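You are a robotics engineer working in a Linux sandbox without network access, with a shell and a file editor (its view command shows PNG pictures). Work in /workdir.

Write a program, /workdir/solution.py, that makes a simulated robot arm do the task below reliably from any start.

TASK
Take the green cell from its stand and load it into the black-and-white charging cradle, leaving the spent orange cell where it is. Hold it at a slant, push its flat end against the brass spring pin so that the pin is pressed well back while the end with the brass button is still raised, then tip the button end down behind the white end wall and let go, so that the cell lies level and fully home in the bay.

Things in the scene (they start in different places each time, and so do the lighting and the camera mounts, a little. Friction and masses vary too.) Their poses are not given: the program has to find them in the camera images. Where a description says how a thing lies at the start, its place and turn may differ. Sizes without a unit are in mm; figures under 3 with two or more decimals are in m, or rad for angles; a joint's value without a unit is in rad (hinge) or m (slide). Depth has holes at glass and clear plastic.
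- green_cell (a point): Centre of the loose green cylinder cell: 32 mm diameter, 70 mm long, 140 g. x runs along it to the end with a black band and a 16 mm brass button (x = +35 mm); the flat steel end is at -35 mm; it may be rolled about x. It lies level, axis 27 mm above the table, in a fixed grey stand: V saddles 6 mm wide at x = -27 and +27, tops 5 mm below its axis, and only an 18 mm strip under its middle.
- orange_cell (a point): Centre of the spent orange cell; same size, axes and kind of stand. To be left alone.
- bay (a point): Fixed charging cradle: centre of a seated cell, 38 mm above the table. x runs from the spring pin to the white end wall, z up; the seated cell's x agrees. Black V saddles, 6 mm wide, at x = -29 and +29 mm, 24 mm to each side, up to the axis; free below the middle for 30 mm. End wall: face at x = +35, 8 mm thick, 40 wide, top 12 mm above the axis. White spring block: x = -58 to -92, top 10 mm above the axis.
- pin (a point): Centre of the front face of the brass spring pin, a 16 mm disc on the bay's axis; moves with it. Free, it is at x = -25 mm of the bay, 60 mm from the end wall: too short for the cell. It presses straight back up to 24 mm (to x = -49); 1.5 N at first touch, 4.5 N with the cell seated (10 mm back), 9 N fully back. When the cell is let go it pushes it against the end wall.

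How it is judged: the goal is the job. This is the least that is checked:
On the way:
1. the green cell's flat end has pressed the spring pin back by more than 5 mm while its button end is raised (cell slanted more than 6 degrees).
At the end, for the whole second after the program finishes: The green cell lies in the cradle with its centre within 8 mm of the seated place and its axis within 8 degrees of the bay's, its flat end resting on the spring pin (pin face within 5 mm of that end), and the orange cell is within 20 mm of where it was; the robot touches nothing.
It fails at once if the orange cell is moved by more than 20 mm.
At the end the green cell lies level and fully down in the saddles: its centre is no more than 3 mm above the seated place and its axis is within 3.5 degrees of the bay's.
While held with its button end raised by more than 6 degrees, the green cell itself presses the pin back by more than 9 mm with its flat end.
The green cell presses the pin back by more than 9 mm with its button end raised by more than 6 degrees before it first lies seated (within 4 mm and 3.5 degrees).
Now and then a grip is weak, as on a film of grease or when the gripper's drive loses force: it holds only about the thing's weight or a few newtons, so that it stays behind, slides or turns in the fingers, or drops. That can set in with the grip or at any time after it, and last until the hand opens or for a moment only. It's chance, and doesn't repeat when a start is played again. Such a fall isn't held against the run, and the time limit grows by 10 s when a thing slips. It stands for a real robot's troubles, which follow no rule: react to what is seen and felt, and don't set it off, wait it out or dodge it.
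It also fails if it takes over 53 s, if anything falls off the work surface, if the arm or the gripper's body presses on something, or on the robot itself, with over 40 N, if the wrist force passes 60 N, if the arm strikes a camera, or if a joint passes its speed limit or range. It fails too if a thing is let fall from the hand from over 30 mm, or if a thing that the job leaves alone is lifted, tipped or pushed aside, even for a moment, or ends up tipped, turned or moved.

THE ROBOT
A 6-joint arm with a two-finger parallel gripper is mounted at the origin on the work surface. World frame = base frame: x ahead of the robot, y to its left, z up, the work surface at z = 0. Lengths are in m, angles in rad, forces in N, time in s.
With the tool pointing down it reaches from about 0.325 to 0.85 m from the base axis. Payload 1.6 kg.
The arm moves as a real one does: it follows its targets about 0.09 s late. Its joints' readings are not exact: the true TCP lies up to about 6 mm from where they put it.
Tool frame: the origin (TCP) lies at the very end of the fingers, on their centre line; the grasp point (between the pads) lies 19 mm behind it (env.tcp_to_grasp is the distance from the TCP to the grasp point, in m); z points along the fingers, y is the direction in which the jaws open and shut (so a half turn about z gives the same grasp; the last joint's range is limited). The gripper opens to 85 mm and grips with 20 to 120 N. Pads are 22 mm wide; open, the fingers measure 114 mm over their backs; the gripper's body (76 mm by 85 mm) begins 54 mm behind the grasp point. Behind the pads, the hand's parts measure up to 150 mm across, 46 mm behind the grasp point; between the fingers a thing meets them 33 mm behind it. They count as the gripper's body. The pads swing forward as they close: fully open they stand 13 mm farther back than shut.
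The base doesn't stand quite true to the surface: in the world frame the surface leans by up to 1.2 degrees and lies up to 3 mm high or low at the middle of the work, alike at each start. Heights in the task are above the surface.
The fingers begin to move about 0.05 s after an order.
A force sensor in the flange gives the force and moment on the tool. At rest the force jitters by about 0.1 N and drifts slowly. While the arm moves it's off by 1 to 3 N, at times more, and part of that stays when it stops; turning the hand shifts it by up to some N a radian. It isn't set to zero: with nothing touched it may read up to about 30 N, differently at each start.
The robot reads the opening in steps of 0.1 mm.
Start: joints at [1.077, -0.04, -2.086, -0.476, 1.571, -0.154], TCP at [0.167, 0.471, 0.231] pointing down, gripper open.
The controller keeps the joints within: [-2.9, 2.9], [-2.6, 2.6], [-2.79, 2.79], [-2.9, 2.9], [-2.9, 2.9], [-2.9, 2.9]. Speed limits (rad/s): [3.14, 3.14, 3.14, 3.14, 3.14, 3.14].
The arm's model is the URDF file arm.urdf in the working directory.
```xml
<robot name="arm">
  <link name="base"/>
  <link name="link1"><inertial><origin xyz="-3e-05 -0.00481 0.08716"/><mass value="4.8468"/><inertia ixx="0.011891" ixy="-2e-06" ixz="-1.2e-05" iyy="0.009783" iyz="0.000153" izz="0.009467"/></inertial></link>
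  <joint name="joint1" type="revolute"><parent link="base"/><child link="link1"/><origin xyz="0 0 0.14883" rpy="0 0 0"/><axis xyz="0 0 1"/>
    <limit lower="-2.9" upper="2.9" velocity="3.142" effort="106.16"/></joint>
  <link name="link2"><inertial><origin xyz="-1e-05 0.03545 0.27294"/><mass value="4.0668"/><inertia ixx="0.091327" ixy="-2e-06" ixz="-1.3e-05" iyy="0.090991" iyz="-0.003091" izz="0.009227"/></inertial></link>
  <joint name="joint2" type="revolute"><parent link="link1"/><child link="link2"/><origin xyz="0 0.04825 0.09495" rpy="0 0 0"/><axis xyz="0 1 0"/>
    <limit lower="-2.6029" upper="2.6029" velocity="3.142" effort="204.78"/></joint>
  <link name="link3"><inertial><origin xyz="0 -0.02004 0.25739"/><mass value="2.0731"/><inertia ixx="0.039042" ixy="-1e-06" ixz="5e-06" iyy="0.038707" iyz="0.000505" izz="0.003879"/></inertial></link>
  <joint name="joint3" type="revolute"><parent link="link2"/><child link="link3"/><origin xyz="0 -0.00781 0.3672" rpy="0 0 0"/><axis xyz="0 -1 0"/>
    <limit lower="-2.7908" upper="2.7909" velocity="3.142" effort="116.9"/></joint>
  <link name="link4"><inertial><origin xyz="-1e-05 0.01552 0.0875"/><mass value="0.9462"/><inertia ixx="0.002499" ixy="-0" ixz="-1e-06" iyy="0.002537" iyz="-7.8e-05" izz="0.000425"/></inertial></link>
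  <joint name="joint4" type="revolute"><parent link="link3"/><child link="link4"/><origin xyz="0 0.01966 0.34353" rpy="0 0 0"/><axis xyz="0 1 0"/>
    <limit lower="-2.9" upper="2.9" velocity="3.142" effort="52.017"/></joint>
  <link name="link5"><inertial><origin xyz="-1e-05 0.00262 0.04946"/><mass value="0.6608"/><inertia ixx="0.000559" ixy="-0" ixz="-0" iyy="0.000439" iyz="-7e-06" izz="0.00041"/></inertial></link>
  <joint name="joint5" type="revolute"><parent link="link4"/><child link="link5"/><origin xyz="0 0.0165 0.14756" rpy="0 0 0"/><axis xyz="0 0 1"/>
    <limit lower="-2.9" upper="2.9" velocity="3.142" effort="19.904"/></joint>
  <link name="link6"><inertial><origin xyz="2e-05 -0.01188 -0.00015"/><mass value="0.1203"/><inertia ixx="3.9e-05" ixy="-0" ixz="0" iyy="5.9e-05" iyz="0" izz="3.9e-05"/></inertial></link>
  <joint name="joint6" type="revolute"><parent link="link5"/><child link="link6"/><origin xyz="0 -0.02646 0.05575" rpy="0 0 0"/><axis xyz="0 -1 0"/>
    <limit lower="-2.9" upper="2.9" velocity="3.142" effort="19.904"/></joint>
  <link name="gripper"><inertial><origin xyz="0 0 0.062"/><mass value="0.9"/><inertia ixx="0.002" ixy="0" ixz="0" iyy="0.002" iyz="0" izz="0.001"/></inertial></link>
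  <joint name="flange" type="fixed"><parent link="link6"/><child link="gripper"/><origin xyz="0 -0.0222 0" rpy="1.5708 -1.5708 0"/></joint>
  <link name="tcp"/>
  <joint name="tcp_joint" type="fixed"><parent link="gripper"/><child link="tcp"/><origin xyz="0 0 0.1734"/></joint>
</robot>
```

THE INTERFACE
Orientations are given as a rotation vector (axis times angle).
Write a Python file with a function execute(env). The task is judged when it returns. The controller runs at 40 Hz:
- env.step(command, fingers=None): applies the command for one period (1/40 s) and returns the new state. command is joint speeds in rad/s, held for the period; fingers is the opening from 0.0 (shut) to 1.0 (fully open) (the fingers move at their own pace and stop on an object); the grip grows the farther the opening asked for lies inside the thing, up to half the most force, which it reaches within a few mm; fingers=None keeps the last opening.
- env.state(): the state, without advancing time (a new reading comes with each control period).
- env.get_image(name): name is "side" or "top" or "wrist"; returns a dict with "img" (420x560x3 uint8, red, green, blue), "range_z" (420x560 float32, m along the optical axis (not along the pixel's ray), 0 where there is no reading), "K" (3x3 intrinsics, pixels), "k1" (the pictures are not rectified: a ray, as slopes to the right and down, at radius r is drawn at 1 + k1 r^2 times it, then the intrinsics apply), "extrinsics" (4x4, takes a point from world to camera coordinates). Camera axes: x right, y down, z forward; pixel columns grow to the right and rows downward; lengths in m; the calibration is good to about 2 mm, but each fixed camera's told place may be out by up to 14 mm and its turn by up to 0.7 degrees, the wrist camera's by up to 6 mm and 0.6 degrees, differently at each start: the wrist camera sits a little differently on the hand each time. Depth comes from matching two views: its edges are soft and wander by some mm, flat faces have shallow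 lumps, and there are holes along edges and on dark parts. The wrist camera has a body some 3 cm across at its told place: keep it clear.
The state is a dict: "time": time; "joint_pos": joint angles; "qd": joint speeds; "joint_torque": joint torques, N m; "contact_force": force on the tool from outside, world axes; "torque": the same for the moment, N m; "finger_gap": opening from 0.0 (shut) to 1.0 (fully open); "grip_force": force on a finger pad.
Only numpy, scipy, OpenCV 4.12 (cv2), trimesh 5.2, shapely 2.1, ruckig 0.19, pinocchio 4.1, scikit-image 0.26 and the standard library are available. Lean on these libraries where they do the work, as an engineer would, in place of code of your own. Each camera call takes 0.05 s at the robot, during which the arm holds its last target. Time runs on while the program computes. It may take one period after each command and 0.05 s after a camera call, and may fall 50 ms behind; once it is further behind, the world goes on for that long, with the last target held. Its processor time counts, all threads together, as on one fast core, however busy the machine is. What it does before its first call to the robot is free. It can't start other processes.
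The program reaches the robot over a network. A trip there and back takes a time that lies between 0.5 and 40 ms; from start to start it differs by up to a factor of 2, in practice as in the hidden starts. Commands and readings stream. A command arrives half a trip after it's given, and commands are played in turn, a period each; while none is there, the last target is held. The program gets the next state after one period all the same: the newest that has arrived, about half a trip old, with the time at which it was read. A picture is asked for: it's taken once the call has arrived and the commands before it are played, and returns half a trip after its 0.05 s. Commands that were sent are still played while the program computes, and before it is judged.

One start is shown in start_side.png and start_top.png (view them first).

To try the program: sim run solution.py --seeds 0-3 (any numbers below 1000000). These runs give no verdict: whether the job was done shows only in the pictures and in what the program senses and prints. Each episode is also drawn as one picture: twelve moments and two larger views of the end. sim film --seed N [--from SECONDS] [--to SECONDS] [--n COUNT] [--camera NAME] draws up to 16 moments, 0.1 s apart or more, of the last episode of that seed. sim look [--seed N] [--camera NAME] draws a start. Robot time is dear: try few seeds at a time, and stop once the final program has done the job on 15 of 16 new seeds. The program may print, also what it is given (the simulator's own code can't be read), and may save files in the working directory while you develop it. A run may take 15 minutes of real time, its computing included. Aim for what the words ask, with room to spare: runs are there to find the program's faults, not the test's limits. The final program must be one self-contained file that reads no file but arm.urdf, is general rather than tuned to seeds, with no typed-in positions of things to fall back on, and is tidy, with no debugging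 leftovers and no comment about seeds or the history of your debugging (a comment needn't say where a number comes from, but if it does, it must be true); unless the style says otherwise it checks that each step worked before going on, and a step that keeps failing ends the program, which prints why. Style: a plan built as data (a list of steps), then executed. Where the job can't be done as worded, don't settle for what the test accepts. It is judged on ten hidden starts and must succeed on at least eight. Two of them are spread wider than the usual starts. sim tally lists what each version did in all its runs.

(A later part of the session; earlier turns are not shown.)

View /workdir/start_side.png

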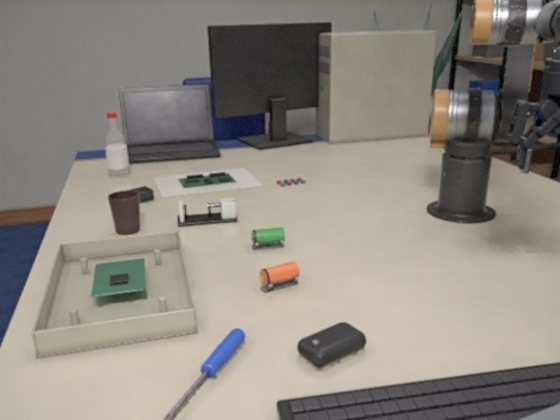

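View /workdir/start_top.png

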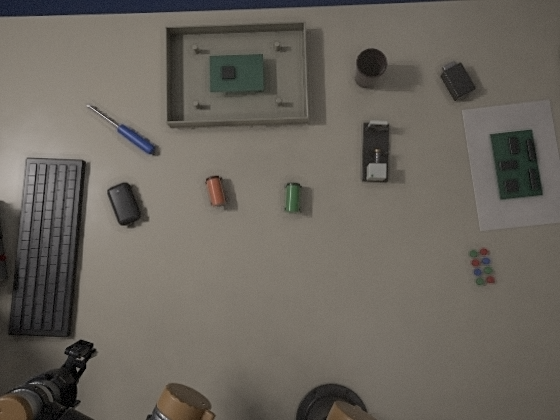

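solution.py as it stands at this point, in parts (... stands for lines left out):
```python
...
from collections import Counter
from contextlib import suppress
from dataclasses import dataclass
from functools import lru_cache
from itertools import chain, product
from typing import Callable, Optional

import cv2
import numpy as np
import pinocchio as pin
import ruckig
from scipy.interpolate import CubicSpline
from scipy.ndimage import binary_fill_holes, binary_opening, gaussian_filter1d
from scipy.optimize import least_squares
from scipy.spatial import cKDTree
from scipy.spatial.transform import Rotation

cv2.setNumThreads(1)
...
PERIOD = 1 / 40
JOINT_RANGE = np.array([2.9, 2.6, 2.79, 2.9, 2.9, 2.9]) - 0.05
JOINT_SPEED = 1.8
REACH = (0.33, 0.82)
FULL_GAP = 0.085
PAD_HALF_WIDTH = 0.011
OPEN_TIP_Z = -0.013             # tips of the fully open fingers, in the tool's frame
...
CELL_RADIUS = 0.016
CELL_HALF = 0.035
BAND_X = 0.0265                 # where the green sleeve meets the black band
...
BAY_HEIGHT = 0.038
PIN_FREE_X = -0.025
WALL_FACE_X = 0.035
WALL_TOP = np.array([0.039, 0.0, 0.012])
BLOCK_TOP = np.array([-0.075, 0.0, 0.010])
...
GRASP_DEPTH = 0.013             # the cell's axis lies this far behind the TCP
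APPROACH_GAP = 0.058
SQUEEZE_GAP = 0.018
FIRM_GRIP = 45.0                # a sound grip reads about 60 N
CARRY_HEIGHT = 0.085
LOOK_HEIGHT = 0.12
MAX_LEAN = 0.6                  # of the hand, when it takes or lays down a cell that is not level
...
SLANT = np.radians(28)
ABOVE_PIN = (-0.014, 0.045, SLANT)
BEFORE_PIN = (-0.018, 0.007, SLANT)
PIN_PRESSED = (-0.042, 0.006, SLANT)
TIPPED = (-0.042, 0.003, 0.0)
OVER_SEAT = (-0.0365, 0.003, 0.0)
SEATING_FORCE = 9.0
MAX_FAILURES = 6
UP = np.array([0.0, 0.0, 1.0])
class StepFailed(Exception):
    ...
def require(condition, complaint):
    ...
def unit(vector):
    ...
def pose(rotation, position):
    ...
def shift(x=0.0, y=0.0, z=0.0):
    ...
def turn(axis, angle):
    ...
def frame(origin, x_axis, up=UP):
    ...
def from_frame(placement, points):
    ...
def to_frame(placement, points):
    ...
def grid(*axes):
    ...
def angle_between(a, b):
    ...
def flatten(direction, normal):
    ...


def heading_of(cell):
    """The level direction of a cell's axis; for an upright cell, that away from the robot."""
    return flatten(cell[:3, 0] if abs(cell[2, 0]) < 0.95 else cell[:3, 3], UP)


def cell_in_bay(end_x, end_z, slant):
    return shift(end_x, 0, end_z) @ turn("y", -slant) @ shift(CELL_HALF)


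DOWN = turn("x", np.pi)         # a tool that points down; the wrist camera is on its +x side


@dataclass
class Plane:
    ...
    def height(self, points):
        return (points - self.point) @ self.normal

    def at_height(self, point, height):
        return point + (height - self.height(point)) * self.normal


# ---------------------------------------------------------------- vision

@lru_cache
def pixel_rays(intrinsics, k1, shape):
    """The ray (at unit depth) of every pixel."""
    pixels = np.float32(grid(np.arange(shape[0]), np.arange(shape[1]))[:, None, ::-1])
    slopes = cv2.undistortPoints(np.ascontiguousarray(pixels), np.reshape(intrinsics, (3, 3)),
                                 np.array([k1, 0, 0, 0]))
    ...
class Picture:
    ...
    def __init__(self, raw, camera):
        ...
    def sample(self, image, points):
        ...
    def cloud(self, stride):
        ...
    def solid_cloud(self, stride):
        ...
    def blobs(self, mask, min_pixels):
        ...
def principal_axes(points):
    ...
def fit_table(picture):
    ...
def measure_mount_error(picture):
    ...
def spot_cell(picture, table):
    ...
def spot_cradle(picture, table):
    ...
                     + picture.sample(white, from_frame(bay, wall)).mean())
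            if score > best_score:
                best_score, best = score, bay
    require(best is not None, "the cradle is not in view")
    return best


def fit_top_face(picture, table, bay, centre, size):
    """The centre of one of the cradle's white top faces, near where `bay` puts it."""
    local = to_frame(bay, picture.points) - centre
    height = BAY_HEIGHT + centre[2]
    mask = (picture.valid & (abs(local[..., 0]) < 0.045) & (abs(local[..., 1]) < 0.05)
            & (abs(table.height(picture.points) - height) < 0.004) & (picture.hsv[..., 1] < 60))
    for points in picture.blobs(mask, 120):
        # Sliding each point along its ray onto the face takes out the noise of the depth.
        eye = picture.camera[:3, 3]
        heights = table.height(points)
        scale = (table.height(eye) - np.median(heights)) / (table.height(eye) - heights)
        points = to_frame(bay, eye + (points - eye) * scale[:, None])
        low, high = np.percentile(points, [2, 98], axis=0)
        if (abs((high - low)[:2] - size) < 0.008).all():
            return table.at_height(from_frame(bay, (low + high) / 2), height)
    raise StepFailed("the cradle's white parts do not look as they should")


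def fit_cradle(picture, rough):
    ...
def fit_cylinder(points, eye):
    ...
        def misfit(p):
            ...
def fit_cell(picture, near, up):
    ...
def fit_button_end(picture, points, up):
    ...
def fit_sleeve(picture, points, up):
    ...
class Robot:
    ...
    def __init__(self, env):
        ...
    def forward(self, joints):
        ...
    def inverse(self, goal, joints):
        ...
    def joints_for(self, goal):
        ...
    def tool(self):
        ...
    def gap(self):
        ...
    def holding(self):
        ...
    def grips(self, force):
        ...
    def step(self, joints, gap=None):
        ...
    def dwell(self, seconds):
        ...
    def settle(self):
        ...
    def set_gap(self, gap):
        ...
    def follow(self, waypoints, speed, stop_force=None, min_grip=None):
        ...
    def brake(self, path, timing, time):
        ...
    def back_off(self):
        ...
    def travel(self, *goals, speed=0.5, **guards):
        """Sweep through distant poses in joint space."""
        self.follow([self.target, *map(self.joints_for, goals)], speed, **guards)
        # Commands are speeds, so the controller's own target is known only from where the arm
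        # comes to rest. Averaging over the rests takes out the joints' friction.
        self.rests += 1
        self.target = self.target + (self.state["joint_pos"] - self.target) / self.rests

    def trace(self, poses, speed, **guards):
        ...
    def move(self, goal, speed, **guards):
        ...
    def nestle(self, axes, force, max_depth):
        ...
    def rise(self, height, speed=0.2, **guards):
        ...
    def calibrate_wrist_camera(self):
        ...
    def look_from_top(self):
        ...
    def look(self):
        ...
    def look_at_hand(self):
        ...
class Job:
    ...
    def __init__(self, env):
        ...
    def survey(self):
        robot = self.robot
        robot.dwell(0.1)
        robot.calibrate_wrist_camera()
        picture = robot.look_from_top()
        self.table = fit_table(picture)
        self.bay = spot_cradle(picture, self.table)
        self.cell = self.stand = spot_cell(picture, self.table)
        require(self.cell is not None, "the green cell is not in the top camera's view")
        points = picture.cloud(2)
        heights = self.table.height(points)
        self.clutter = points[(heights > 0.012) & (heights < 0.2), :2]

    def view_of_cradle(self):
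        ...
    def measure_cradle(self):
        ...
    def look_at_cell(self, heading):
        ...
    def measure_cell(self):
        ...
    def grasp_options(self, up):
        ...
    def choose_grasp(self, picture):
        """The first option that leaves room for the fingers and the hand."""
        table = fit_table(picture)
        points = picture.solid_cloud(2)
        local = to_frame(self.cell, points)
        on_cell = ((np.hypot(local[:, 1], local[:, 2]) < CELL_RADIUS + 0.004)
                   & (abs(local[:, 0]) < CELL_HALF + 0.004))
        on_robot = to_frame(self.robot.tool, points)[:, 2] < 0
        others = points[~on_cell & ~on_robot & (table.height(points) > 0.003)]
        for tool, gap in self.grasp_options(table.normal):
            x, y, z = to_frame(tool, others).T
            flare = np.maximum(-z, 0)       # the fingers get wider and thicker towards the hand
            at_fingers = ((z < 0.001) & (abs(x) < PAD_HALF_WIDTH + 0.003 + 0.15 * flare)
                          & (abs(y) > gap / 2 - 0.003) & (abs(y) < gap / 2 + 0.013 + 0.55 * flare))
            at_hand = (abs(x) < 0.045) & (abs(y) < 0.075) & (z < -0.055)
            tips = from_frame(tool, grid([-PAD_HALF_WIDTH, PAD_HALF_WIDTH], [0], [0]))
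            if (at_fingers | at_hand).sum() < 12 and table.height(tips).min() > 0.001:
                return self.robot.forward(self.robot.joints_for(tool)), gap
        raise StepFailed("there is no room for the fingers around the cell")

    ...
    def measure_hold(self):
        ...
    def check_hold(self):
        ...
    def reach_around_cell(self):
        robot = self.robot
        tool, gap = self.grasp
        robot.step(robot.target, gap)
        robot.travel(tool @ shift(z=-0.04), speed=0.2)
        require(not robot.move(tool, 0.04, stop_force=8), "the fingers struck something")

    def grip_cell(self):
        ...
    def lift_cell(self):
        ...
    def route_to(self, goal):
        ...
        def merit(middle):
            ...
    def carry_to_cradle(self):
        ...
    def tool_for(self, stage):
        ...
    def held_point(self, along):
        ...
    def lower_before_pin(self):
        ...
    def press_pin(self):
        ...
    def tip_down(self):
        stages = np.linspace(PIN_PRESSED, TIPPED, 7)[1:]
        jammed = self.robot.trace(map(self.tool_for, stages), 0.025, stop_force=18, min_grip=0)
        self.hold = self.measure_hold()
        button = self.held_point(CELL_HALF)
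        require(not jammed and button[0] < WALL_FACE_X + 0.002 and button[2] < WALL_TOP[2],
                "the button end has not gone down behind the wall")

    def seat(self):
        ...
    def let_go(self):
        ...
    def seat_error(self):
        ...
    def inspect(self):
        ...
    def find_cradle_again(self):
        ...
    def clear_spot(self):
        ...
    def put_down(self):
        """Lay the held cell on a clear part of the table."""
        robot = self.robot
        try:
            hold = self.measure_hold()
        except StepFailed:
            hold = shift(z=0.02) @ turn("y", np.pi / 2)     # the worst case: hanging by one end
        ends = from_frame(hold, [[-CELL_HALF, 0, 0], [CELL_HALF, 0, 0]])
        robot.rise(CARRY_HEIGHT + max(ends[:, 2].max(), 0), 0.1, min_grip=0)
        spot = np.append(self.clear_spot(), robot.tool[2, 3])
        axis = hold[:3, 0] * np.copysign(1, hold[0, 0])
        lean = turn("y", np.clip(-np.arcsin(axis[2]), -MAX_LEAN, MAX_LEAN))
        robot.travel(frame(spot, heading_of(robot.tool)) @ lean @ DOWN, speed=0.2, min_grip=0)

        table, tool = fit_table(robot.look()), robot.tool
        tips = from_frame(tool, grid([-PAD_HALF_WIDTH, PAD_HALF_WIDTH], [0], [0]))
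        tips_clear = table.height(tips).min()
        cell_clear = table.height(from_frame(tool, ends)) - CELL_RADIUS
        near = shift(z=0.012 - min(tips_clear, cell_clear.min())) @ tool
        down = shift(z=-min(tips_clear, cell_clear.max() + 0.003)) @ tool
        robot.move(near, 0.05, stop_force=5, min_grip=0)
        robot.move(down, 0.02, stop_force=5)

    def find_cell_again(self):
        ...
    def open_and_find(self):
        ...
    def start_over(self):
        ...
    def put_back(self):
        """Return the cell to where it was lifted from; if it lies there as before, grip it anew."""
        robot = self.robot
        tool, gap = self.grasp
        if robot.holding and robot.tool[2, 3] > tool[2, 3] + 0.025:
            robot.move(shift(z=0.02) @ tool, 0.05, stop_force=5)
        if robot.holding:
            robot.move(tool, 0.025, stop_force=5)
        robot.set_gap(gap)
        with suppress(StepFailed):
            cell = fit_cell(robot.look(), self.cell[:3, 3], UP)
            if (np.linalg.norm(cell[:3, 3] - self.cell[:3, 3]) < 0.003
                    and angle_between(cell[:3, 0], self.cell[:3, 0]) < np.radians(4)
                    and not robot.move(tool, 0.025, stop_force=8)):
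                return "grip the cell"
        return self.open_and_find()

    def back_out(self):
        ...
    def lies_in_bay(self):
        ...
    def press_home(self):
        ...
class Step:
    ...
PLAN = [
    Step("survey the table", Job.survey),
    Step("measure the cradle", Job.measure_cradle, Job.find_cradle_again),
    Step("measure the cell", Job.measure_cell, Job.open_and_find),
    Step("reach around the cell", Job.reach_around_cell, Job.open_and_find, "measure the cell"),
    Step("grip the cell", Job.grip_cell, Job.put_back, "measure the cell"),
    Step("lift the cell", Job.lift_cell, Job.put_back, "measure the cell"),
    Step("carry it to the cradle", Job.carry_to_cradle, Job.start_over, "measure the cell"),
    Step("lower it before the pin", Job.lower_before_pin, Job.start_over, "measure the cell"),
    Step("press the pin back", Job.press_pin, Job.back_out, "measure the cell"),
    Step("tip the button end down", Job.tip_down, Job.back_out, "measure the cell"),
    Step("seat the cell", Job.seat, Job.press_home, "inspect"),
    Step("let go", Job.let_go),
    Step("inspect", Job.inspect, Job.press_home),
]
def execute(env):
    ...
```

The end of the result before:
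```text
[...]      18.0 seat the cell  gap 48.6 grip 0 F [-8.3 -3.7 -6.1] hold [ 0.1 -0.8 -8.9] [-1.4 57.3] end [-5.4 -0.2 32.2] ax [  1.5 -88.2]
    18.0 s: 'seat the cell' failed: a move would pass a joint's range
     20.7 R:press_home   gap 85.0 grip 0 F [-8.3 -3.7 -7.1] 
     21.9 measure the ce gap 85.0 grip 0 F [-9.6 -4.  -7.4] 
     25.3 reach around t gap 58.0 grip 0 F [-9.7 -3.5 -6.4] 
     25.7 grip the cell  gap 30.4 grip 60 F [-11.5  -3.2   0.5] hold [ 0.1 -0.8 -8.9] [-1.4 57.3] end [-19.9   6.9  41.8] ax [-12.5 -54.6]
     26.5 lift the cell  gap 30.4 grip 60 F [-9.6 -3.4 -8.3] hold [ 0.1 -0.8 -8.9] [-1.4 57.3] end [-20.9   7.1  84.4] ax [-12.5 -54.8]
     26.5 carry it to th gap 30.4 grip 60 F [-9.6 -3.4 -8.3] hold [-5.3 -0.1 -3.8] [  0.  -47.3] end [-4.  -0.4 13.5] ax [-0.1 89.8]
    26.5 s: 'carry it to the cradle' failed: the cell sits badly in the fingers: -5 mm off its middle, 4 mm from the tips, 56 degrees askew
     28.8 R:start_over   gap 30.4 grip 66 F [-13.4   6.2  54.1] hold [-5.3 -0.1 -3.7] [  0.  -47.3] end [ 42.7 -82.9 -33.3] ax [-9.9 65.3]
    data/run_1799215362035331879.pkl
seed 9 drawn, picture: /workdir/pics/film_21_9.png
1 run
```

```bash
cd /workdir; python3 - <<'E'
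import pickle
d=pickle.load(open('data/run_1799215287192896392.pkl','rb'))
print(' '.join('%.2f:%.0f/%.1f'%(s['time'],s['grip_force'],s['finger_gap']*85) for n,c,f,s in d['log'] if n[:4] in('lift',) and 18<s['time']<26))
s=open('solution.py').read()
def rep(a,b,n=1):
    global s
    assert s.count(a)==n,(a,s.count(a))
    s=s.replace(a,b)
rep('''        """Sweep through distant poses in joint space."""
        self.follow([self.target, *map(self.joints_for, goals)], speed, **guards)
''','''        """Sweep through distant poses in joint space, but without sagging between them."""
        stops = [self.target, *map(self.joints_for, goals)]
        knots, shares = np.linspace(0, 1, len(stops)), np.linspace(0, 1, 9)
        heights = PchipInterpolator(knots, [self.forward(joints)[2, 3] for joints in stops])
        waypoints = []
        for joints, height in zip(CubicSpline(knots, stops)(shares), heights(shares)):
            tool = self.forward(joints)
            tool[2, 3] = height
            waypoints.append(self.inverse(tool, joints))
        self.follow(waypoints, speed, **guards)
''')
rep("import CubicSpline","import CubicSpline, PchipInterpolator")
rep('''        tool, gap = self.grasp
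        if robot.holding and robot.tool''','''        tool, gap = self.grasp
        if robot.grips(FIRM_GRIP):
            return "lift the cell"      # sound again; the hold is measured before the carry
        if robot.holding and robot.tool''')
rep('''        button = self.held_point(CELL_HALF)
        require(not jammed and button[0] < WALL_FACE_X + 0.002 and button[2] < WALL_TOP[2],
''','''        flat_end, button = self.held_point(-CELL_HALF), self.held_point(CELL_HALF)
        require(not jammed and flat_end[0] < PIN_FREE_X and abs(flat_end[2]) < 0.012
                and button[0] < WALL_FACE_X + 0.002 and button[2] < WALL_TOP[2],
''')
rep("robot.travel(frame(spot, heading_of(robot.tool)) @ lean @ DOWN, speed=0.2, min_grip=0)","robot.travel(frame(spot, heading_of(robot.tool)) @ lean @ DOWN, speed=0.2, min_grip=0)")
open('solution.py','w').write(s)
E
mk(){ cat solution.py dev/harness.py dev/faults.py > dev/$1.py; echo "FAULT=make_fault($2)" >> dev/$1.py; }
mk f3 "'tip',0.55,50,1.0"; mk f4 "'lower',0.3,31.65,30"
(sim run dev/f3.py --seeds 9; sim run dev/f4.py --seeds 10) | cut -c1-150
```

```text
18.02:60/30.1 18.04:60/30.1 18.07:60/30.1 18.09:60/30.1 18.12:60/30.1 18.14:60/30.1 18.17:60/30.1 18.19:60/30.1 18.22:60/30.1 18.24:60/30.1 18.27:60/30.1 18.29:60/30.1 18.32:60/30.1 18.34:60/30.1 18.37:60/30.1 18.39:60/30.1 18.42:60/30.1 18.44:60/30.1 18.47:60/30.1 18.49:60/30.1 18.52:60/30.1 18.54:60/30.1 18.57:60/30.1 18.59:60/30.1 18.62:60/30.1 18.64:60/30.1 18.67:60/30.1 18.69:60/30.1 18.72:60/30.1 18.74:60/30.1 18.77:60/30.1 18.79:60/30.1 18.82:60/30.1 18.84:60/30.1 18.87:60/30.1 18.89:60/30.1 18.92:60/30.1 18.94:60/30.1 18.97:60/30.1 18.99:24/31.0 19.02:10/31.4 19.04:9/31.5 19.07:8/31.5 19.09:64/29.8 19.12:63/29.8 19.14:63/29.8 19.17:63/29.8 19.19:63/29.8 19.22:63/29.8 19.24:63/29.8 19.27:63/29.8 19.29:63/29.8 19.32:63/29.8 19.34:63/29.8 19.37:63/29.8 23.93:60/30.1 23.95:60/30.1 23.98:60/30.1 24.00:60/30.1 24.02:60/30.1 24.05:60/30.1 24.07:60/30.1 24.10:60/30.1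 24.12:60/30.1 24.15:60/30.1 24.18:60/30.1 24.20:60/30.1 24.23:60/30.1 24.25:60/30.1 24.27:60/30.1 24.30:60/30.1 24.32:60/30.1 24.35:60/30.1 24.38:60/30.1 24.40:60/30.1 24.43:60/30.1 24.45:60/30.1 24.48:60/30.1 24.50:60/30.1 24.52:60/30.1 24.55:60/30.1 24.57:60/30.1 24.60:60/30.1 24.62:60/30.1 24.65:60/30.1 24.68:60/30.1 24.70:60/30.1 24.73:60/30.1 24.75:60/30.1 24.77:60/30.1 24.80:60/30.1 24.82:60/30.1 24.85:60/30.1 24.88:48/30.5 24.90:20/31.2 24.93:10/31.4 24.95:8/31.5 24.98:44/30.3 25.00:63/29.9 25.02:63/29.9 25.05:63/29.9 25.07:63/29.9 25.10:63/29.9 25.12:63/29.9 25.15:63/29.9 25.18:63/29.9 25.20:63/29.9 25.23:63/29.9 25.25:63/29.9 25.27:63/29.9
seed 9: ran (45.79 s, 0.12 s of it while the program computed)
  peaks (forces smoothed over 0.04 s; joint_speed as a share of its limit): {'wrist_N': 9.8, 'joint_speed': 0.58}
  printed:
      0.1 survey the tab gap 85.0 grip 0 F [-5.2 -2.  -6.2] 
      2.5 measure the cr gap 85.0 grip 0 F [-7.9 -3.2 -6.8] 
      4.0 measure the ce gap 85.0 grip 0 F [-7.1 -3.9 -6.7] 
      6.5 reach around t gap 58.0 grip 0 F [-7. -4. -7.] 
      6.9 grip the cell  gap 30.0 grip 60 F [-6.3 -7.7 -4.3] 
      8.0 lift the cell  gap 30.0 grip 60 F [-7.3 -4.  -8.6] 
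     10.0 carry it to th gap 30.0 grip 60 F [-8.2 -3.9 -7.8] hold [ -2.7   0.  -13.1] [-0.3  0.2] end [-13.9  -0.5  45.5] ax [-0.2 28.1]
     11.5 lower it befor gap 30.0 grip 60 F [-8.3 -4.4 -7.5] hold [ -2.7   0.  -13.1] [-0.3  0.2] end [-18.    0.4   6.8] ax [ 0. 28.]
    the pin is 15.1 mm back and pushes with 6.2 N
     13.1 press the pin  gap 30.0 grip 60 F [-1.9 -4.5 -4.8] hold [ -2.6  -0.2 -13.1] [-0.3 -0.1] end [-40.1  -0.1   6.7] ax [ 0.1 28.5]
       >> injected tip 50
     14.7 tip the button gap 50.0 grip 0 F [-7.9 -4.7 -6.6] hold [ 12.3  -1.6 -16.3] [ -0.1 -57.3] end [  6.8   1.5 -30.1] ax [-0.1 89.9]
    14.7 s: 'tip the button end down' failed: the button end has not gone down behind the wall
     25.2 R:back_out     gap 85.0 grip 0 F [-8.4 -4.  -6.5] 
     29.4 measure the ce gap 85.0 grip 0 F [-8.5  2.6 -6.9] 
     31.9 reach around t gap 58.0 grip 0 F [-8.4  2.3 -7. ] 
     32.2 grip the cell  gap 30.0 grip 60 F [-8.4  2.8 -6.2] hold [ 12.1   0.1 -15.6] [ -0.2 -57.3] end [ -37.9 -121.9  -54.9] ax [-0.5 89.5]
     33.4 lift the cell  gap 30.0 grip 60 F [-8.6  2.2 -9.1] hold [ 12.1   0.1 -15.6] [ -0.2 -57.3] end [ -39.  -121.5   28.7] ax [-0.6 89.4]
     35.8 carry it to th gap 30.0 grip 60 F [-8.5 -3.8 -7.9] hold [ -3.1  -0.2 -13.4] [ 0.2 -0.3] end [-13.7  -0.2  45.6] ax [-0.7 27.9]
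     37.3 lower it befor gap 30.0 grip 60 F [-8.4 -3.9 -7.4] hold [ -3.1  -0.2 -13.4] [ 0.2 -0.3] end [-18.1   0.5   6.7] ax [ 0. 28.]
    the pin is 15.2 mm back and pushes with 6.8 N
     38.9 press the pin  gap 30.0 grip 60 F [-1.5 -4.2 -5. ] hold [ -3.   -0.1 -13.5] [-0.3 -0.3] end [-40.2  -0.6   6.8] ax [ 0.6 28.3]
     40.4 tip the button gap 30.0 grip 60 F [-1.7 -4.  -6.6] hold [ -3.2  -0.2 -13.4] [-0.1 -0.1] end [-42.8   1.    1.5] ax [-0.1 -0.1]
     42.3 seat the cell  gap 30.0 grip 61 F [-5.9 -3.2  0.9] hold [ -3.2  -0.2 -13.4] [-0.1 -0.1] end [-36.4   0.2  -0.3] ax [0.1 0.1]
     43.5 let go         gap 58.0 grip 0 F [-8.4 -4.3 -7.2] 
    the cell lies [ 0.2  0.2 -0.4] mm and 1.2 degrees from the seated pose
     44.3 inspect        gap 85.0 grip 0 F [-8.1 -4.3 -7.3] 
    44.3 s: the cell is loaded
    data/run_1799215478061081618.pkl
seed 9 drawn, picture: /workdir/pics/film_22_9.png
1 run
seed 10: ran (37.28 s, 0.07 s of it while the program computed)
  peaks (forces smoothed over 0.04 s; joint_speed as a share of its limit): {'wrist_N': 8.44, 'joint_speed': 0.54}
  printed:
      0.1 survey the tab gap 85.0 grip 0 F [-1.  15.9  9. ] 
      2.5 measure the cr gap 85.0 grip 0 F [ 1.4 18.6  9.1] 
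      4.0 measure the ce gap 85.0 grip 0 F [-0.1 17.5  8.7] 
      6.5 reach around t gap 58.0 grip 0 F [-0.5 17.8  9.2] 
      6.8 grip the cell  gap 30.1 grip 60 F [ 1.9 13.8 12.8] 
      8.1 lift the cell  gap 30.1 grip 59 F [-0.4 17.6  7.5] 
     10.8 carry it to th gap 30.1 grip 59 F [ 2.  17.9  7.9] hold [ -2.8  -0.2 -13.7] [-0.2 -0.1] end [-13.3  -0.8  45.3] ax [-0.6 28.4]
       >> injected lower 31.65
     11.6 lower it befor gap 31.7 grip 4 F [ 2.1 18.3  7.7] hold [ -2.8  -0.2 -13.7] [-0.2 -0.1] end [-15.5   0.7  35.3] ax [-0.3 28.2]
    11.6 s: 'lower it before the pin' failed: the grip has weakened
     19.8 R:start_over   gap 85.0 grip 0 F [ 0.6 17.6  8.9] 
     20.7 measure the ce gap 85.0 grip 0 F [ 1.2 17.8  9.4] 
     23.1 reach around t gap 58.0 grip 0 F [ 0.8 17.8  9.1] 
     23.5 grip the cell  gap 30.1 grip 60 F [ 0.8 18.  10.2] hold [ -2.9  -0.2 -14. ] [-0.2  0.2] end [ 97.6 -61.8 -20.3] ax [0.6 0.1]
     24.6 lift the cell  gap 30.1 grip 60 F [ 0.9 17.9  7.1] hold [ -2.9  -0.2 -14. ] [-0.2  0.2] end [ 96.1 -61.9  67.5] ax [0.6 0. ]
     26.2 carry it to th gap 30.1 grip 60 F [ 2.3 18.1  7.5] hold [ -2.6  -0.2 -13.7] [-0.9  0.4] end [-13.4  -0.2  45.5] ax [-0.2 28.2]
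     27.7 lower it befor gap 30.1 grip 60 F [ 2.1 18.   7.8] hold [ -2.6  -0.2 -13.7] [-0.9  0.4] end [-18.1   0.6   6.8] ax [ 0.1 28. ]
    the pin is 16.5 mm back and pushes with 7.2 N
     29.3 press the pin  gap 30.1 grip 60 F [ 9.  17.4 10.9] hold [ -2.6  -0.1 -13.7] [-0.5  0.5] end [-41.5   0.5   6.3] ax [-0.2 28. ]
     30.9 tip the button gap 30.1 grip 60 F [ 7.3 17.7  9.3] hold [ -2.6  -0.2 -13.7] [-0.5  0.9] end [-42.3   0.2   2.7] ax [ 0.  -0.3]
     33.8 seat the cell  gap 30.1 grip 61 F [ 2.6 17.1 17.2] hold [ -2.6  -0.2 -13.7] [-0.5  0.9] end [-35.8  -0.5   0.5] ax [0.1 0.2]
     35.0 let go         gap 58.0 grip 0 F [ 0.8 18.   9.4] 
    the cell lies [ 0.3 -0.4 -0.2] mm and 0.1 degrees from the seated pose
     35.8 inspect        gap 85.0 grip 0 F [ 1.2 18.1  8.8] 
    35.8 s: the cell is loaded
    data/run_1799215556646327916.pkl
seed 10 drawn, picture: /workdir/pics/film_23_10.png
1 run
```

```bash
cd /workdir; python3 - <<'E'
s=open('solution.py').read()
def rep(a,b,n=1):
    global s
    assert s.count(a)==n,(a,s.count(a))
    s=s.replace(a,b)
rep('''        points = picture.cloud(2)
        heights = self.table.height(points)
        self.clutter = points[(heights > 0.012) & (heights < 0.2), :2]
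''','''        self.clutter = spot_clutter(picture, self.table)
''')
rep('''def fit_top_face(''','''def spot_clutter(picture, table):
    """x and y of points on things that stand out from the table by their height or colour."""
    heights, saturation = table.height(picture.points), picture.hsv[..., 1]
    table_saturation = np.median(saturation[picture.valid & (abs(heights) < 0.004)])
    things = (heights > 0.012) | (saturation > table_saturation + 40)
    things = binary_opening(things & picture.valid & (heights < 0.2), np.ones((2, 2)))
    return picture.points[things][::3, :2]


def fit_top_face(''')
rep('''def cell_in_bay(end_x, end_z, slant):
''','''def cell_in_bay(end_x, end_z, slant):
    """The cell's pose in the bay's frame, from the place of its flat end and its slant."""
''')
rep('''            tips = from_frame(tool, grid([-PAD_HALF_WIDTH, PAD_HALF_WIDTH], [0], [0]))
            if (at_fingers | at_hand).sum() < 12 and table.height(tips).min() > 0.001:''','''            if (at_fingers | at_hand).sum() < 12 and tip_height(tool, table) > 0.001:''')
rep('''        tips = from_frame(tool, grid([-PAD_HALF_WIDTH, PAD_HALF_WIDTH], [0], [0]))
        tips_clear = table.height(tips).min()
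''','''        tips_clear = tip_height(tool, table)
''')
rep('''# ---------------------------------------------------------------- vision
''','''def tip_height(tool, table):
    """Height of the fingers' lowest corner above the table."""
    return table.height(from_frame(tool, grid([-PAD_HALF_WIDTH, PAD_HALF_WIDTH], [0], [0]))).min()


# ---------------------------------------------------------------- vision
''')
open('solution.py','w').write(s)
E
python3 - <<'E'
import pickle,glob,sys,time;sys.path.insert(0,'.');from solution import *
I=[]
for f in sorted(glob.glob('data/run*'))[::2][:8]:
    d=pickle.load(open(f,'rb'));raw=[p for p in d['pics'] if p[1]=='top'][0][2];P=Picture(raw,np.linalg.inv(raw['extrinsics']));c=spot_clutter(P,fit_table(P))
    im=np.full((400,450),255,np.uint8);u=np.int32(225-c[:,1]*350);v=np.int32(400-c[:,0]*380);k=(u>=0)&(u<450)&(v>=0)&(v<400);im[v[k],u[k]]=0;I.append(im)
cv2.imwrite('m.png',np.vstack([np.hstack(I[:4]),np.hstack(I[4:8])]))
E
awk 'length>100{print FILENAME": "FNR}' solution.py; sed -n '/^class Job/,$p' solution.py
```

View /workdir/m.png

```text
solution.py: 523
solution.py: 830
class Job:
    """The steps and recoveries that PLAN is made of, and what is known about the scene."""

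    def __init__(self, env):
        self.robot = Robot(env)
        self.table = None           # as the top camera sees it
        self.clutter = None         # x and y of whatever stood on the table at the start
        self.bay = None
        self.cell = None            # where the cell was last seen lying
        self.stand = None
        self.grasp = None           # tool pose and finger gap for taking the cell
        self.hold = None            # the cell in the tool's frame
        self.pin_pressed = False

    # Finding things

    def survey(self):
        robot = self.robot
        robot.dwell(0.1)
        robot.calibrate_wrist_camera()
        picture = robot.look_from_top()
        self.table = fit_table(picture)
        self.bay = spot_cradle(picture, self.table)
        self.cell = self.stand = spot_cell(picture, self.table)
        require(self.cell is not None, "the green cell is not in the top camera's view")
        self.clutter = spot_clutter(picture, self.table)

    def view_of_cradle(self):
        """The tool pose that puts the wrist camera over the cradle's middle line."""
        return self.bay @ shift(-0.03, self.robot.mount[1, 3], 0.07) @ DOWN

    def measure_cradle(self):
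        for _ in range(2):
            self.robot.travel(self.view_of_cradle())
            rough, self.bay = self.bay, fit_cradle(self.robot.look(), self.bay)
            if np.linalg.norm(rough[:2, 3] - self.bay[:2, 3]) < 0.015:
                break       # otherwise the view was off centre, and a finger may have been in it

    def look_at_cell(self, heading):
        """Hover over the cell's last known place and measure its pose."""
        robot = self.robot
        place = self.cell[:3, 3]
        require(REACH[0] < np.hypot(*place[:2]) < REACH[1], "the cell lies out of reach")
        robot.travel(frame(place, heading) @ shift(-0.01, 0, 0.075) @ DOWN)
        picture = robot.look()
        self.cell = fit_cell(picture, place, UP)
        return picture

    def measure_cell(self):
        heading = heading_of(self.cell)
        picture = self.look_at_cell(heading * np.copysign(1, heading @ self.cell[:3, 3]))
        if angle_between(heading_of(self.cell), self.robot.tool[:3, 0]) > 0.5:
            picture = self.look_at_cell(heading_of(self.cell))
        self.grasp = self.choose_grasp(picture)

    def grasp_options(self, up):
        """Tool poses and finger gaps for taking the cell, from the best to the most makeshift."""
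        rise = np.arcsin(np.clip(self.cell[:3, 0] @ up, -1, 1))
        lean = np.clip(rise, -MAX_LEAN, MAX_LEAN)
        level = frame(np.zeros(3), flatten(heading_of(self.cell), up), up)
        places = (0.002, 0.008, -0.004, 0.018, -0.018)
        twists = (0,)
        if abs(rise) > 0.8:
            places = np.sign(rise) * np.array([0.012, 0.02])
        if abs(rise) > 1.25:
            twists = np.radians([0, 45, -45, 90, -90])
        depths = (GRASP_DEPTH, 0.006)
        options = chain(product((lean, 0), places, twists, depths, (APPROACH_GAP, 0.042)),
                        product([0], [0], np.radians([90, -90]), depths, [FULL_GAP]))
        for pitch, along, twist, depth, gap in options:
            place = shift(*from_frame(self.cell, [along, 0, 0]))
            yield place @ level @ turn("z", twist) @ turn("y", -pitch) @ DOWN @ shift(z=depth), gap

    def choose_grasp(self, picture):
        """The first option that leaves room for the fingers and the hand."""
        table = fit_table(picture)
        points = picture.solid_cloud(2)
        local = to_frame(self.cell, points)
        on_cell = ((np.hypot(local[:, 1], local[:, 2]) < CELL_RADIUS + 0.004)
                   & (abs(local[:, 0]) < CELL_HALF + 0.004))
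        on_robot = to_frame(self.robot.tool, points)[:, 2] < 0
        others = points[~on_cell & ~on_robot & (table.height(points) > 0.003)]
        for tool, gap in self.grasp_options(table.normal):
            x, y, z = to_frame(tool, others).T
            flare = np.maximum(-z, 0)       # the fingers get wider and thicker towards the hand
            at_fingers = ((z < 0.001) & (abs(x) < PAD_HALF_WIDTH + 0.003 + 0.15 * flare)
                          & (abs(y) > gap / 2 - 0.003) & (abs(y) < gap / 2 + 0.013 + 0.55 * flare))
            at_hand = (abs(x) < 0.045) & (abs(y) < 0.075) & (z < -0.055)
            if (at_fingers | at_hand).sum() < 12 and tip_height(tool, table) > 0.001:
                return self.robot.forward(self.robot.joints_for(tool)), gap
        raise StepFailed("there is no room for the fingers around the cell")

    # Taking the cell

    def measure_hold(self):
        require(self.robot.holding, "the cell is not in the fingers")
        return fit_cell(self.robot.look_at_hand(), [0, 0, -GRASP_DEPTH], -UP)

    def check_hold(self):
        """Measure the hold anew, and make sure that the cell can be loaded with it."""
        self.hold = self.measure_hold()
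        require(self.robot.grips(FIRM_GRIP), "the grip is weak")
        along, _, depth = self.hold[:3, 3]
        askew = angle_between(self.hold[:3, 0], [1, 0, 0])
        require(-0.010 < along < 0.005 and -0.024 < depth < -0.004 and askew < np.radians(8),
                f"the cell sits badly in the fingers: {1000 * along:.0f} mm off its middle, "
                f"{-1000 * depth:.0f} mm from the tips, {np.degrees(askew):.0f} degrees askew")

    def reach_around_cell(self):
        robot = self.robot
        tool, gap = self.grasp
        robot.step(robot.target, gap)
        robot.travel(tool @ shift(z=-0.04), speed=0.2)
        require(not robot.move(tool, 0.04, stop_force=8), "the fingers struck something")

    def grip_cell(self):
        self.pin_pressed = False
        self.robot.set_gap(SQUEEZE_GAP)
        require(self.robot.holding, "the fingers have closed on nothing")
        require(self.robot.grips(FIRM_GRIP), "the grip is weak")

    def lift_cell(self):
        self.robot.rise(CARRY_HEIGHT, 0.12, min_grip=FIRM_GRIP)

    def route_to(self, goal):
        """Poses that lead to the goal, chosen so that the cell is not carried over other things."""
        start = self.robot.tool
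        a, b = start[:2, 3], goal[:2, 3]
        if np.linalg.norm(b - a) < 0.1:
            return [goal]
        spare = ((np.linalg.norm(self.clutter - self.stand[:2, 3], axis=1) > 0.055)
                 & (np.linalg.norm(self.clutter - self.bay[:2, 3], axis=1) > 0.12))
        clutter = cKDTree(self.clutter[spare])
        across = unit(np.array([a[1] - b[1], b[0] - a[0]]))

        def merit(middle):
            track = CubicSpline([0, 0.5, 1], [a, middle, b])(np.linspace(0.1, 0.9, 17))
            room = np.minimum(clutter.query(track)[0], 0.08)
            return room.min() + room.mean() - 0.1 * np.linalg.norm(middle - (a + b) / 2)

        middles = [(a + b) / 2 + offset * across for offset in np.linspace(-0.15, 0.15, 11)]
        middles = [m for m in middles if REACH[0] + 0.03 < np.linalg.norm(m) < REACH[1] - 0.03]
        halfway = self.robot.forward((self.robot.target + self.robot.joints_for(goal)) / 2)
        halfway[:2, 3] = max(middles, key=merit, default=halfway[:2, 3])
        halfway[2, 3] = max(start[2, 3], goal[2, 3])
        return [halfway, goal]

    def carry_to_cradle(self):
        self.check_hold()
        self.robot.travel(*self.route_to(self.tool_for(ABOVE_PIN)), speed=0.22, min_grip=FIRM_GRIP)
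        self.check_hold()

    # Loading it

    def tool_for(self, stage):
        return self.bay @ cell_in_bay(*stage) @ np.linalg.inv(self.hold)

    def held_point(self, along):
        """A point on the held cell's axis, in the bay's frame."""
        return to_frame(self.bay, from_frame(self.robot.tool @ self.hold, [along, 0, 0]))

    def lower_before_pin(self):
        touched = self.robot.move(self.tool_for(BEFORE_PIN), 0.04, stop_force=8, min_grip=FIRM_GRIP)
        require(not touched, "the cell struck the cradle on the way down")

    def press_pin(self):
        robot = self.robot
        free = robot.dwell(0.15)
        jammed = robot.move(self.tool_for(PIN_PRESSED), 0.03, stop_force=16, min_grip=FIRM_GRIP)
        push = (robot.dwell(0.15) - free) @ self.bay[:3, 0]
        require(not jammed, "the cell jammed while pressing the pin")
        self.check_hold()
        depth = PIN_FREE_X - self.held_point(-CELL_HALF)[0]
        finding = f"the pin is {1000 * depth:.1f} mm back and pushes with {push:.1f} N"
        require(depth > 0.013 and push > 3.5, finding)
        self.pin_pressed = True
        print(finding)

    def tip_down(self):
        stages = np.linspace(PIN_PRESSED, TIPPED, 7)[1:]
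        jammed = self.robot.trace(map(self.tool_for, stages), 0.025, stop_force=18, min_grip=0)
        self.hold = self.measure_hold()
        flat_end, button = self.held_point(-CELL_HALF), self.held_point(CELL_HALF)
        require(not jammed and flat_end[0] < PIN_FREE_X and abs(flat_end[2]) < 0.012
                and button[0] < WALL_FACE_X + 0.002 and button[2] < WALL_TOP[2],
                "the button end has not gone down behind the wall")

    def seat(self):
        robot = self.robot
        robot.move(self.tool_for(OVER_SEAT), 0.02, stop_force=10, min_grip=0)
        robot.nestle(self.bay[:3, :3], SEATING_FORCE, max_depth=0.009)
        require(self.held_point(0)[2] < 0.003, "the cell stopped short of the saddles")

    def let_go(self):
        robot = self.robot
        robot.set_gap(APPROACH_GAP)
        require(robot.gap > APPROACH_GAP - 0.005, "the fingers did not open")
        robot.rise(self.bay[2, 3] + 0.04, 0.15)

    def seat_error(self):
        """Look at the cell in the cradle: its offset from the seated place, and its tilt."""
        robot = self.robot
        robot.step(robot.target, FULL_GAP)
        robot.move(self.view_of_cradle(), 0.2)
        self.cell = fit_cell(robot.look(), self.bay[:3, 3], UP)
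        return to_frame(self.bay, self.cell[:3, 3]), angle_between(self.cell[:3, 0], self.bay[:3, 0])

    def inspect(self):
        offset, tilt = self.seat_error()
        finding = (f"the cell lies {np.round(1000 * offset, 1)} mm and {np.degrees(tilt):.1f} "
                   "degrees from the seated pose")
        require(np.linalg.norm(offset) < 0.004 and offset[2] < 0.002 and tilt < np.radians(2.5),
                finding)
        print(finding)

    # Recoveries. Each may return the name of a step that overrides where the plan resumes.

    def find_cradle_again(self):
        self.robot.rise(0.2)
        picture = self.robot.look()
        self.bay = spot_cradle(picture, fit_table(picture))

    def clear_spot(self):
        """The nearest place on the table with room for the cell and the fingers."""
        here = self.robot.tool[:2, 3]
        spots = here + grid(*[np.arange(-0.24, 0.241, 0.015)] * 2)
        radii = np.linalg.norm(spots, axis=1)
        spots = spots[(radii > REACH[0] + 0.06) & (radii < REACH[1] - 0.12)]
        room = np.minimum(cKDTree(self.clutter).query(spots)[0], 0.1)
        return spots[np.argmax(room - 0.15 * np.linalg.norm(spots - here, axis=1))]

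    def put_down(self):
        """Lay the held cell on a clear part of the table."""
        robot = self.robot
        try:
            hold = self.measure_hold()
        except StepFailed:
            hold = shift(z=0.02) @ turn("y", np.pi / 2)     # the worst case: hanging by one end
        ends = from_frame(hold, [[-CELL_HALF, 0, 0], [CELL_HALF, 0, 0]])
        robot.rise(CARRY_HEIGHT + max(ends[:, 2].max(), 0), 0.1, min_grip=0)
        spot = np.append(self.clear_spot(), robot.tool[2, 3])
        axis = hold[:3, 0] * np.copysign(1, hold[0, 0])
        lean = turn("y", np.clip(-np.arcsin(axis[2]), -MAX_LEAN, MAX_LEAN))
        robot.travel(frame(spot, heading_of(robot.tool)) @ lean @ DOWN, speed=0.2, min_grip=0)

        table, tool = fit_table(robot.look()), robot.tool
        tips_clear = tip_height(tool, table)
        cell_clear = table.height(from_frame(tool, ends)) - CELL_RADIUS
        near = shift(z=0.012 - min(tips_clear, cell_clear.min())) @ tool
        down = shift(z=-min(tips_clear, cell_clear.max() + 0.003)) @ tool
        robot.move(near, 0.05, stop_force=5, min_grip=0)
        robot.move(down, 0.02, stop_force=5)

    def find_cell_again(self):
        """Find the cell once it has come to rest, from the wrist or else from the top camera."""
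        robot = self.robot
        last, parked = None, False
        for _ in range(20):
            picture = robot.look()
            cell = spot_cell(picture, fit_table(picture))
            if cell is None:
                cell = spot_cell(robot.look_from_top(), self.table)
            if cell is None:
                require(not parked, "the cell is nowhere to be seen")
                robot.follow([robot.target, robot.home], 0.7)
                parked = True
            elif last is not None and np.linalg.norm(cell[:3, 3] - last[:3, 3]) < 0.002:
                self.cell = cell
                return
            last = cell
            robot.dwell(0.2)
        raise StepFailed("the cell does not come to rest")

    def open_and_find(self):
        """With the cell supported or gone, let go of it, draw back and find it."""
        robot = self.robot
        if robot.holding:
            robot.set_gap(min(robot.gap + 0.012, FULL_GAP))
            robot.move(robot.tool @ shift(z=-0.03), 0.15)
        robot.rise(LOOK_HEIGHT)
        robot.set_gap(FULL_GAP)
        self.find_cell_again()

    def start_over(self):
        """Go on with the hold if it proves sound; otherwise get the cell out of the hand."""
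        robot = self.robot
        with suppress(StepFailed):
            robot.rise(CARRY_HEIGHT, 0.08, min_grip=0)
            self.check_hold()
            return "carry it to the cradle"
        try:
            if robot.holding:
                self.put_down()
        except StepFailed:
            if robot.holding:
                raise
        return self.open_and_find()

    def put_back(self):
        """Return the cell to where it was lifted from; if it lies there as before, grip it anew."""
        robot = self.robot
        tool, gap = self.grasp
        if robot.grips(FIRM_GRIP):
            return "lift the cell"      # sound again; the hold is measured before the carry
        if robot.holding and robot.tool[2, 3] > tool[2, 3] + 0.025:
            robot.move(shift(z=0.02) @ tool, 0.05, stop_force=5)
        if robot.holding:
            robot.move(tool, 0.025, stop_force=5)
        robot.set_gap(gap)
        with suppress(StepFailed):
            cell = fit_cell(robot.look(), self.cell[:3, 3], UP)
            if (np.linalg.norm(cell[:3, 3] - self.cell[:3, 3]) < 0.003
                    and angle_between(cell[:3, 0], self.cell[:3, 0]) < np.radians(4)
                    and not robot.move(tool, 0.025, stop_force=8)):
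                return "grip the cell"
        return self.open_and_find()

    def back_out(self):
        """Ease the cell off the pin and start over, unless it has come to lie in the bay."""
        robot = self.robot
        with suppress(StepFailed):
            self.hold = self.measure_hold()
            pressed = max(PIN_FREE_X + 0.004 - self.held_point(-CELL_HALF)[0], 0)
            relief = self.bay[:3, :3] @ (pressed * np.array([1, 0, 0.5]))
            robot.move(shift(*relief) @ robot.tool, 0.03, stop_force=12, min_grip=0)
        return self.start_over() or ("inspect" if self.lies_in_bay() else None)

    def lies_in_bay(self):
        return self.pin_pressed and np.linalg.norm(self.cell[:3, 3] - self.bay[:3, 3]) < 0.02

    def press_home(self):
        """Push a cell that hangs between pin and wall down with the shut fingers."""
        robot = self.robot
        self.open_and_find()
        if not self.lies_in_bay():
            return "measure the cell"
        offset, tilt = self.seat_error()
        if np.linalg.norm(offset[:2]) > 0.005 or tilt > np.radians(14):
            return "measure the cell"
        robot.set_gap(0.0)
        robot.move(self.bay @ shift(z=offset[2] + CELL_RADIUS + 0.008) @ DOWN, 0.12, stop_force=8)
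        robot.move(self.bay @ shift(z=CELL_RADIUS - 0.003) @ DOWN, 0.01, stop_force=12)
        robot.rise(self.bay[2, 3] + 0.045, 0.1)
        return None


@dataclass(frozen=True)
class Step:
    name: str
    action: Callable
    recovery: Optional[Callable] = None     # run when the action fails
    resume: Optional[str] = None            # the step to go on with then; by default the same


PLAN = [
    Step("survey the table", Job.survey),
    Step("measure the cradle", Job.measure_cradle, Job.find_cradle_again),
    Step("measure the cell", Job.measure_cell, Job.open_and_find),
    Step("reach around the cell", Job.reach_around_cell, Job.open_and_find, "measure the cell"),
    Step("grip the cell", Job.grip_cell, Job.put_back, "measure the cell"),
    Step("lift the cell", Job.lift_cell, Job.put_back, "measure the cell"),
    Step("carry it to the cradle", Job.carry_to_cradle, Job.start_over, "measure the cell"),
    Step("lower it before the pin", Job.lower_before_pin, Job.start_over, "measure the cell"),
    Step("press the pin back", Job.press_pin, Job.back_out, "measure the cell"),
    Step("tip the button end down", Job.tip_down, Job.back_out, "measure the cell"),
    Step("seat the cell", Job.seat, Job.press_home, "inspect"),
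    Step("let go", Job.let_go),
    Step("inspect", Job.inspect, Job.press_home),
]


def execute(env):
    job = Job(env)
    names = [step.name for step in PLAN]
    failures = Counter()
    index = 0
    while index < len(PLAN):
        step = PLAN[index]
        try:
            step.action(job)
            index += 1
        except StepFailed as failure:
            failures[step.name] += 1
            print(f"{job.robot.state['time']:.1f} s: '{step.name}' failed: {failure}")
            if failures[step.name] >= MAX_FAILURES:
                print(f"giving up: '{step.name}' has failed {MAX_FAILURES} times")
                return
            try:
                override = step.recovery(job) if step.recovery else None
            except StepFailed as trouble:
                print(f"giving up: could not recover: {trouble}")
                return
            index = names.index(override or step.resume or step.name)
    print(f"{job.robot.state['time']:.1f} s: the cell is loaded")
```

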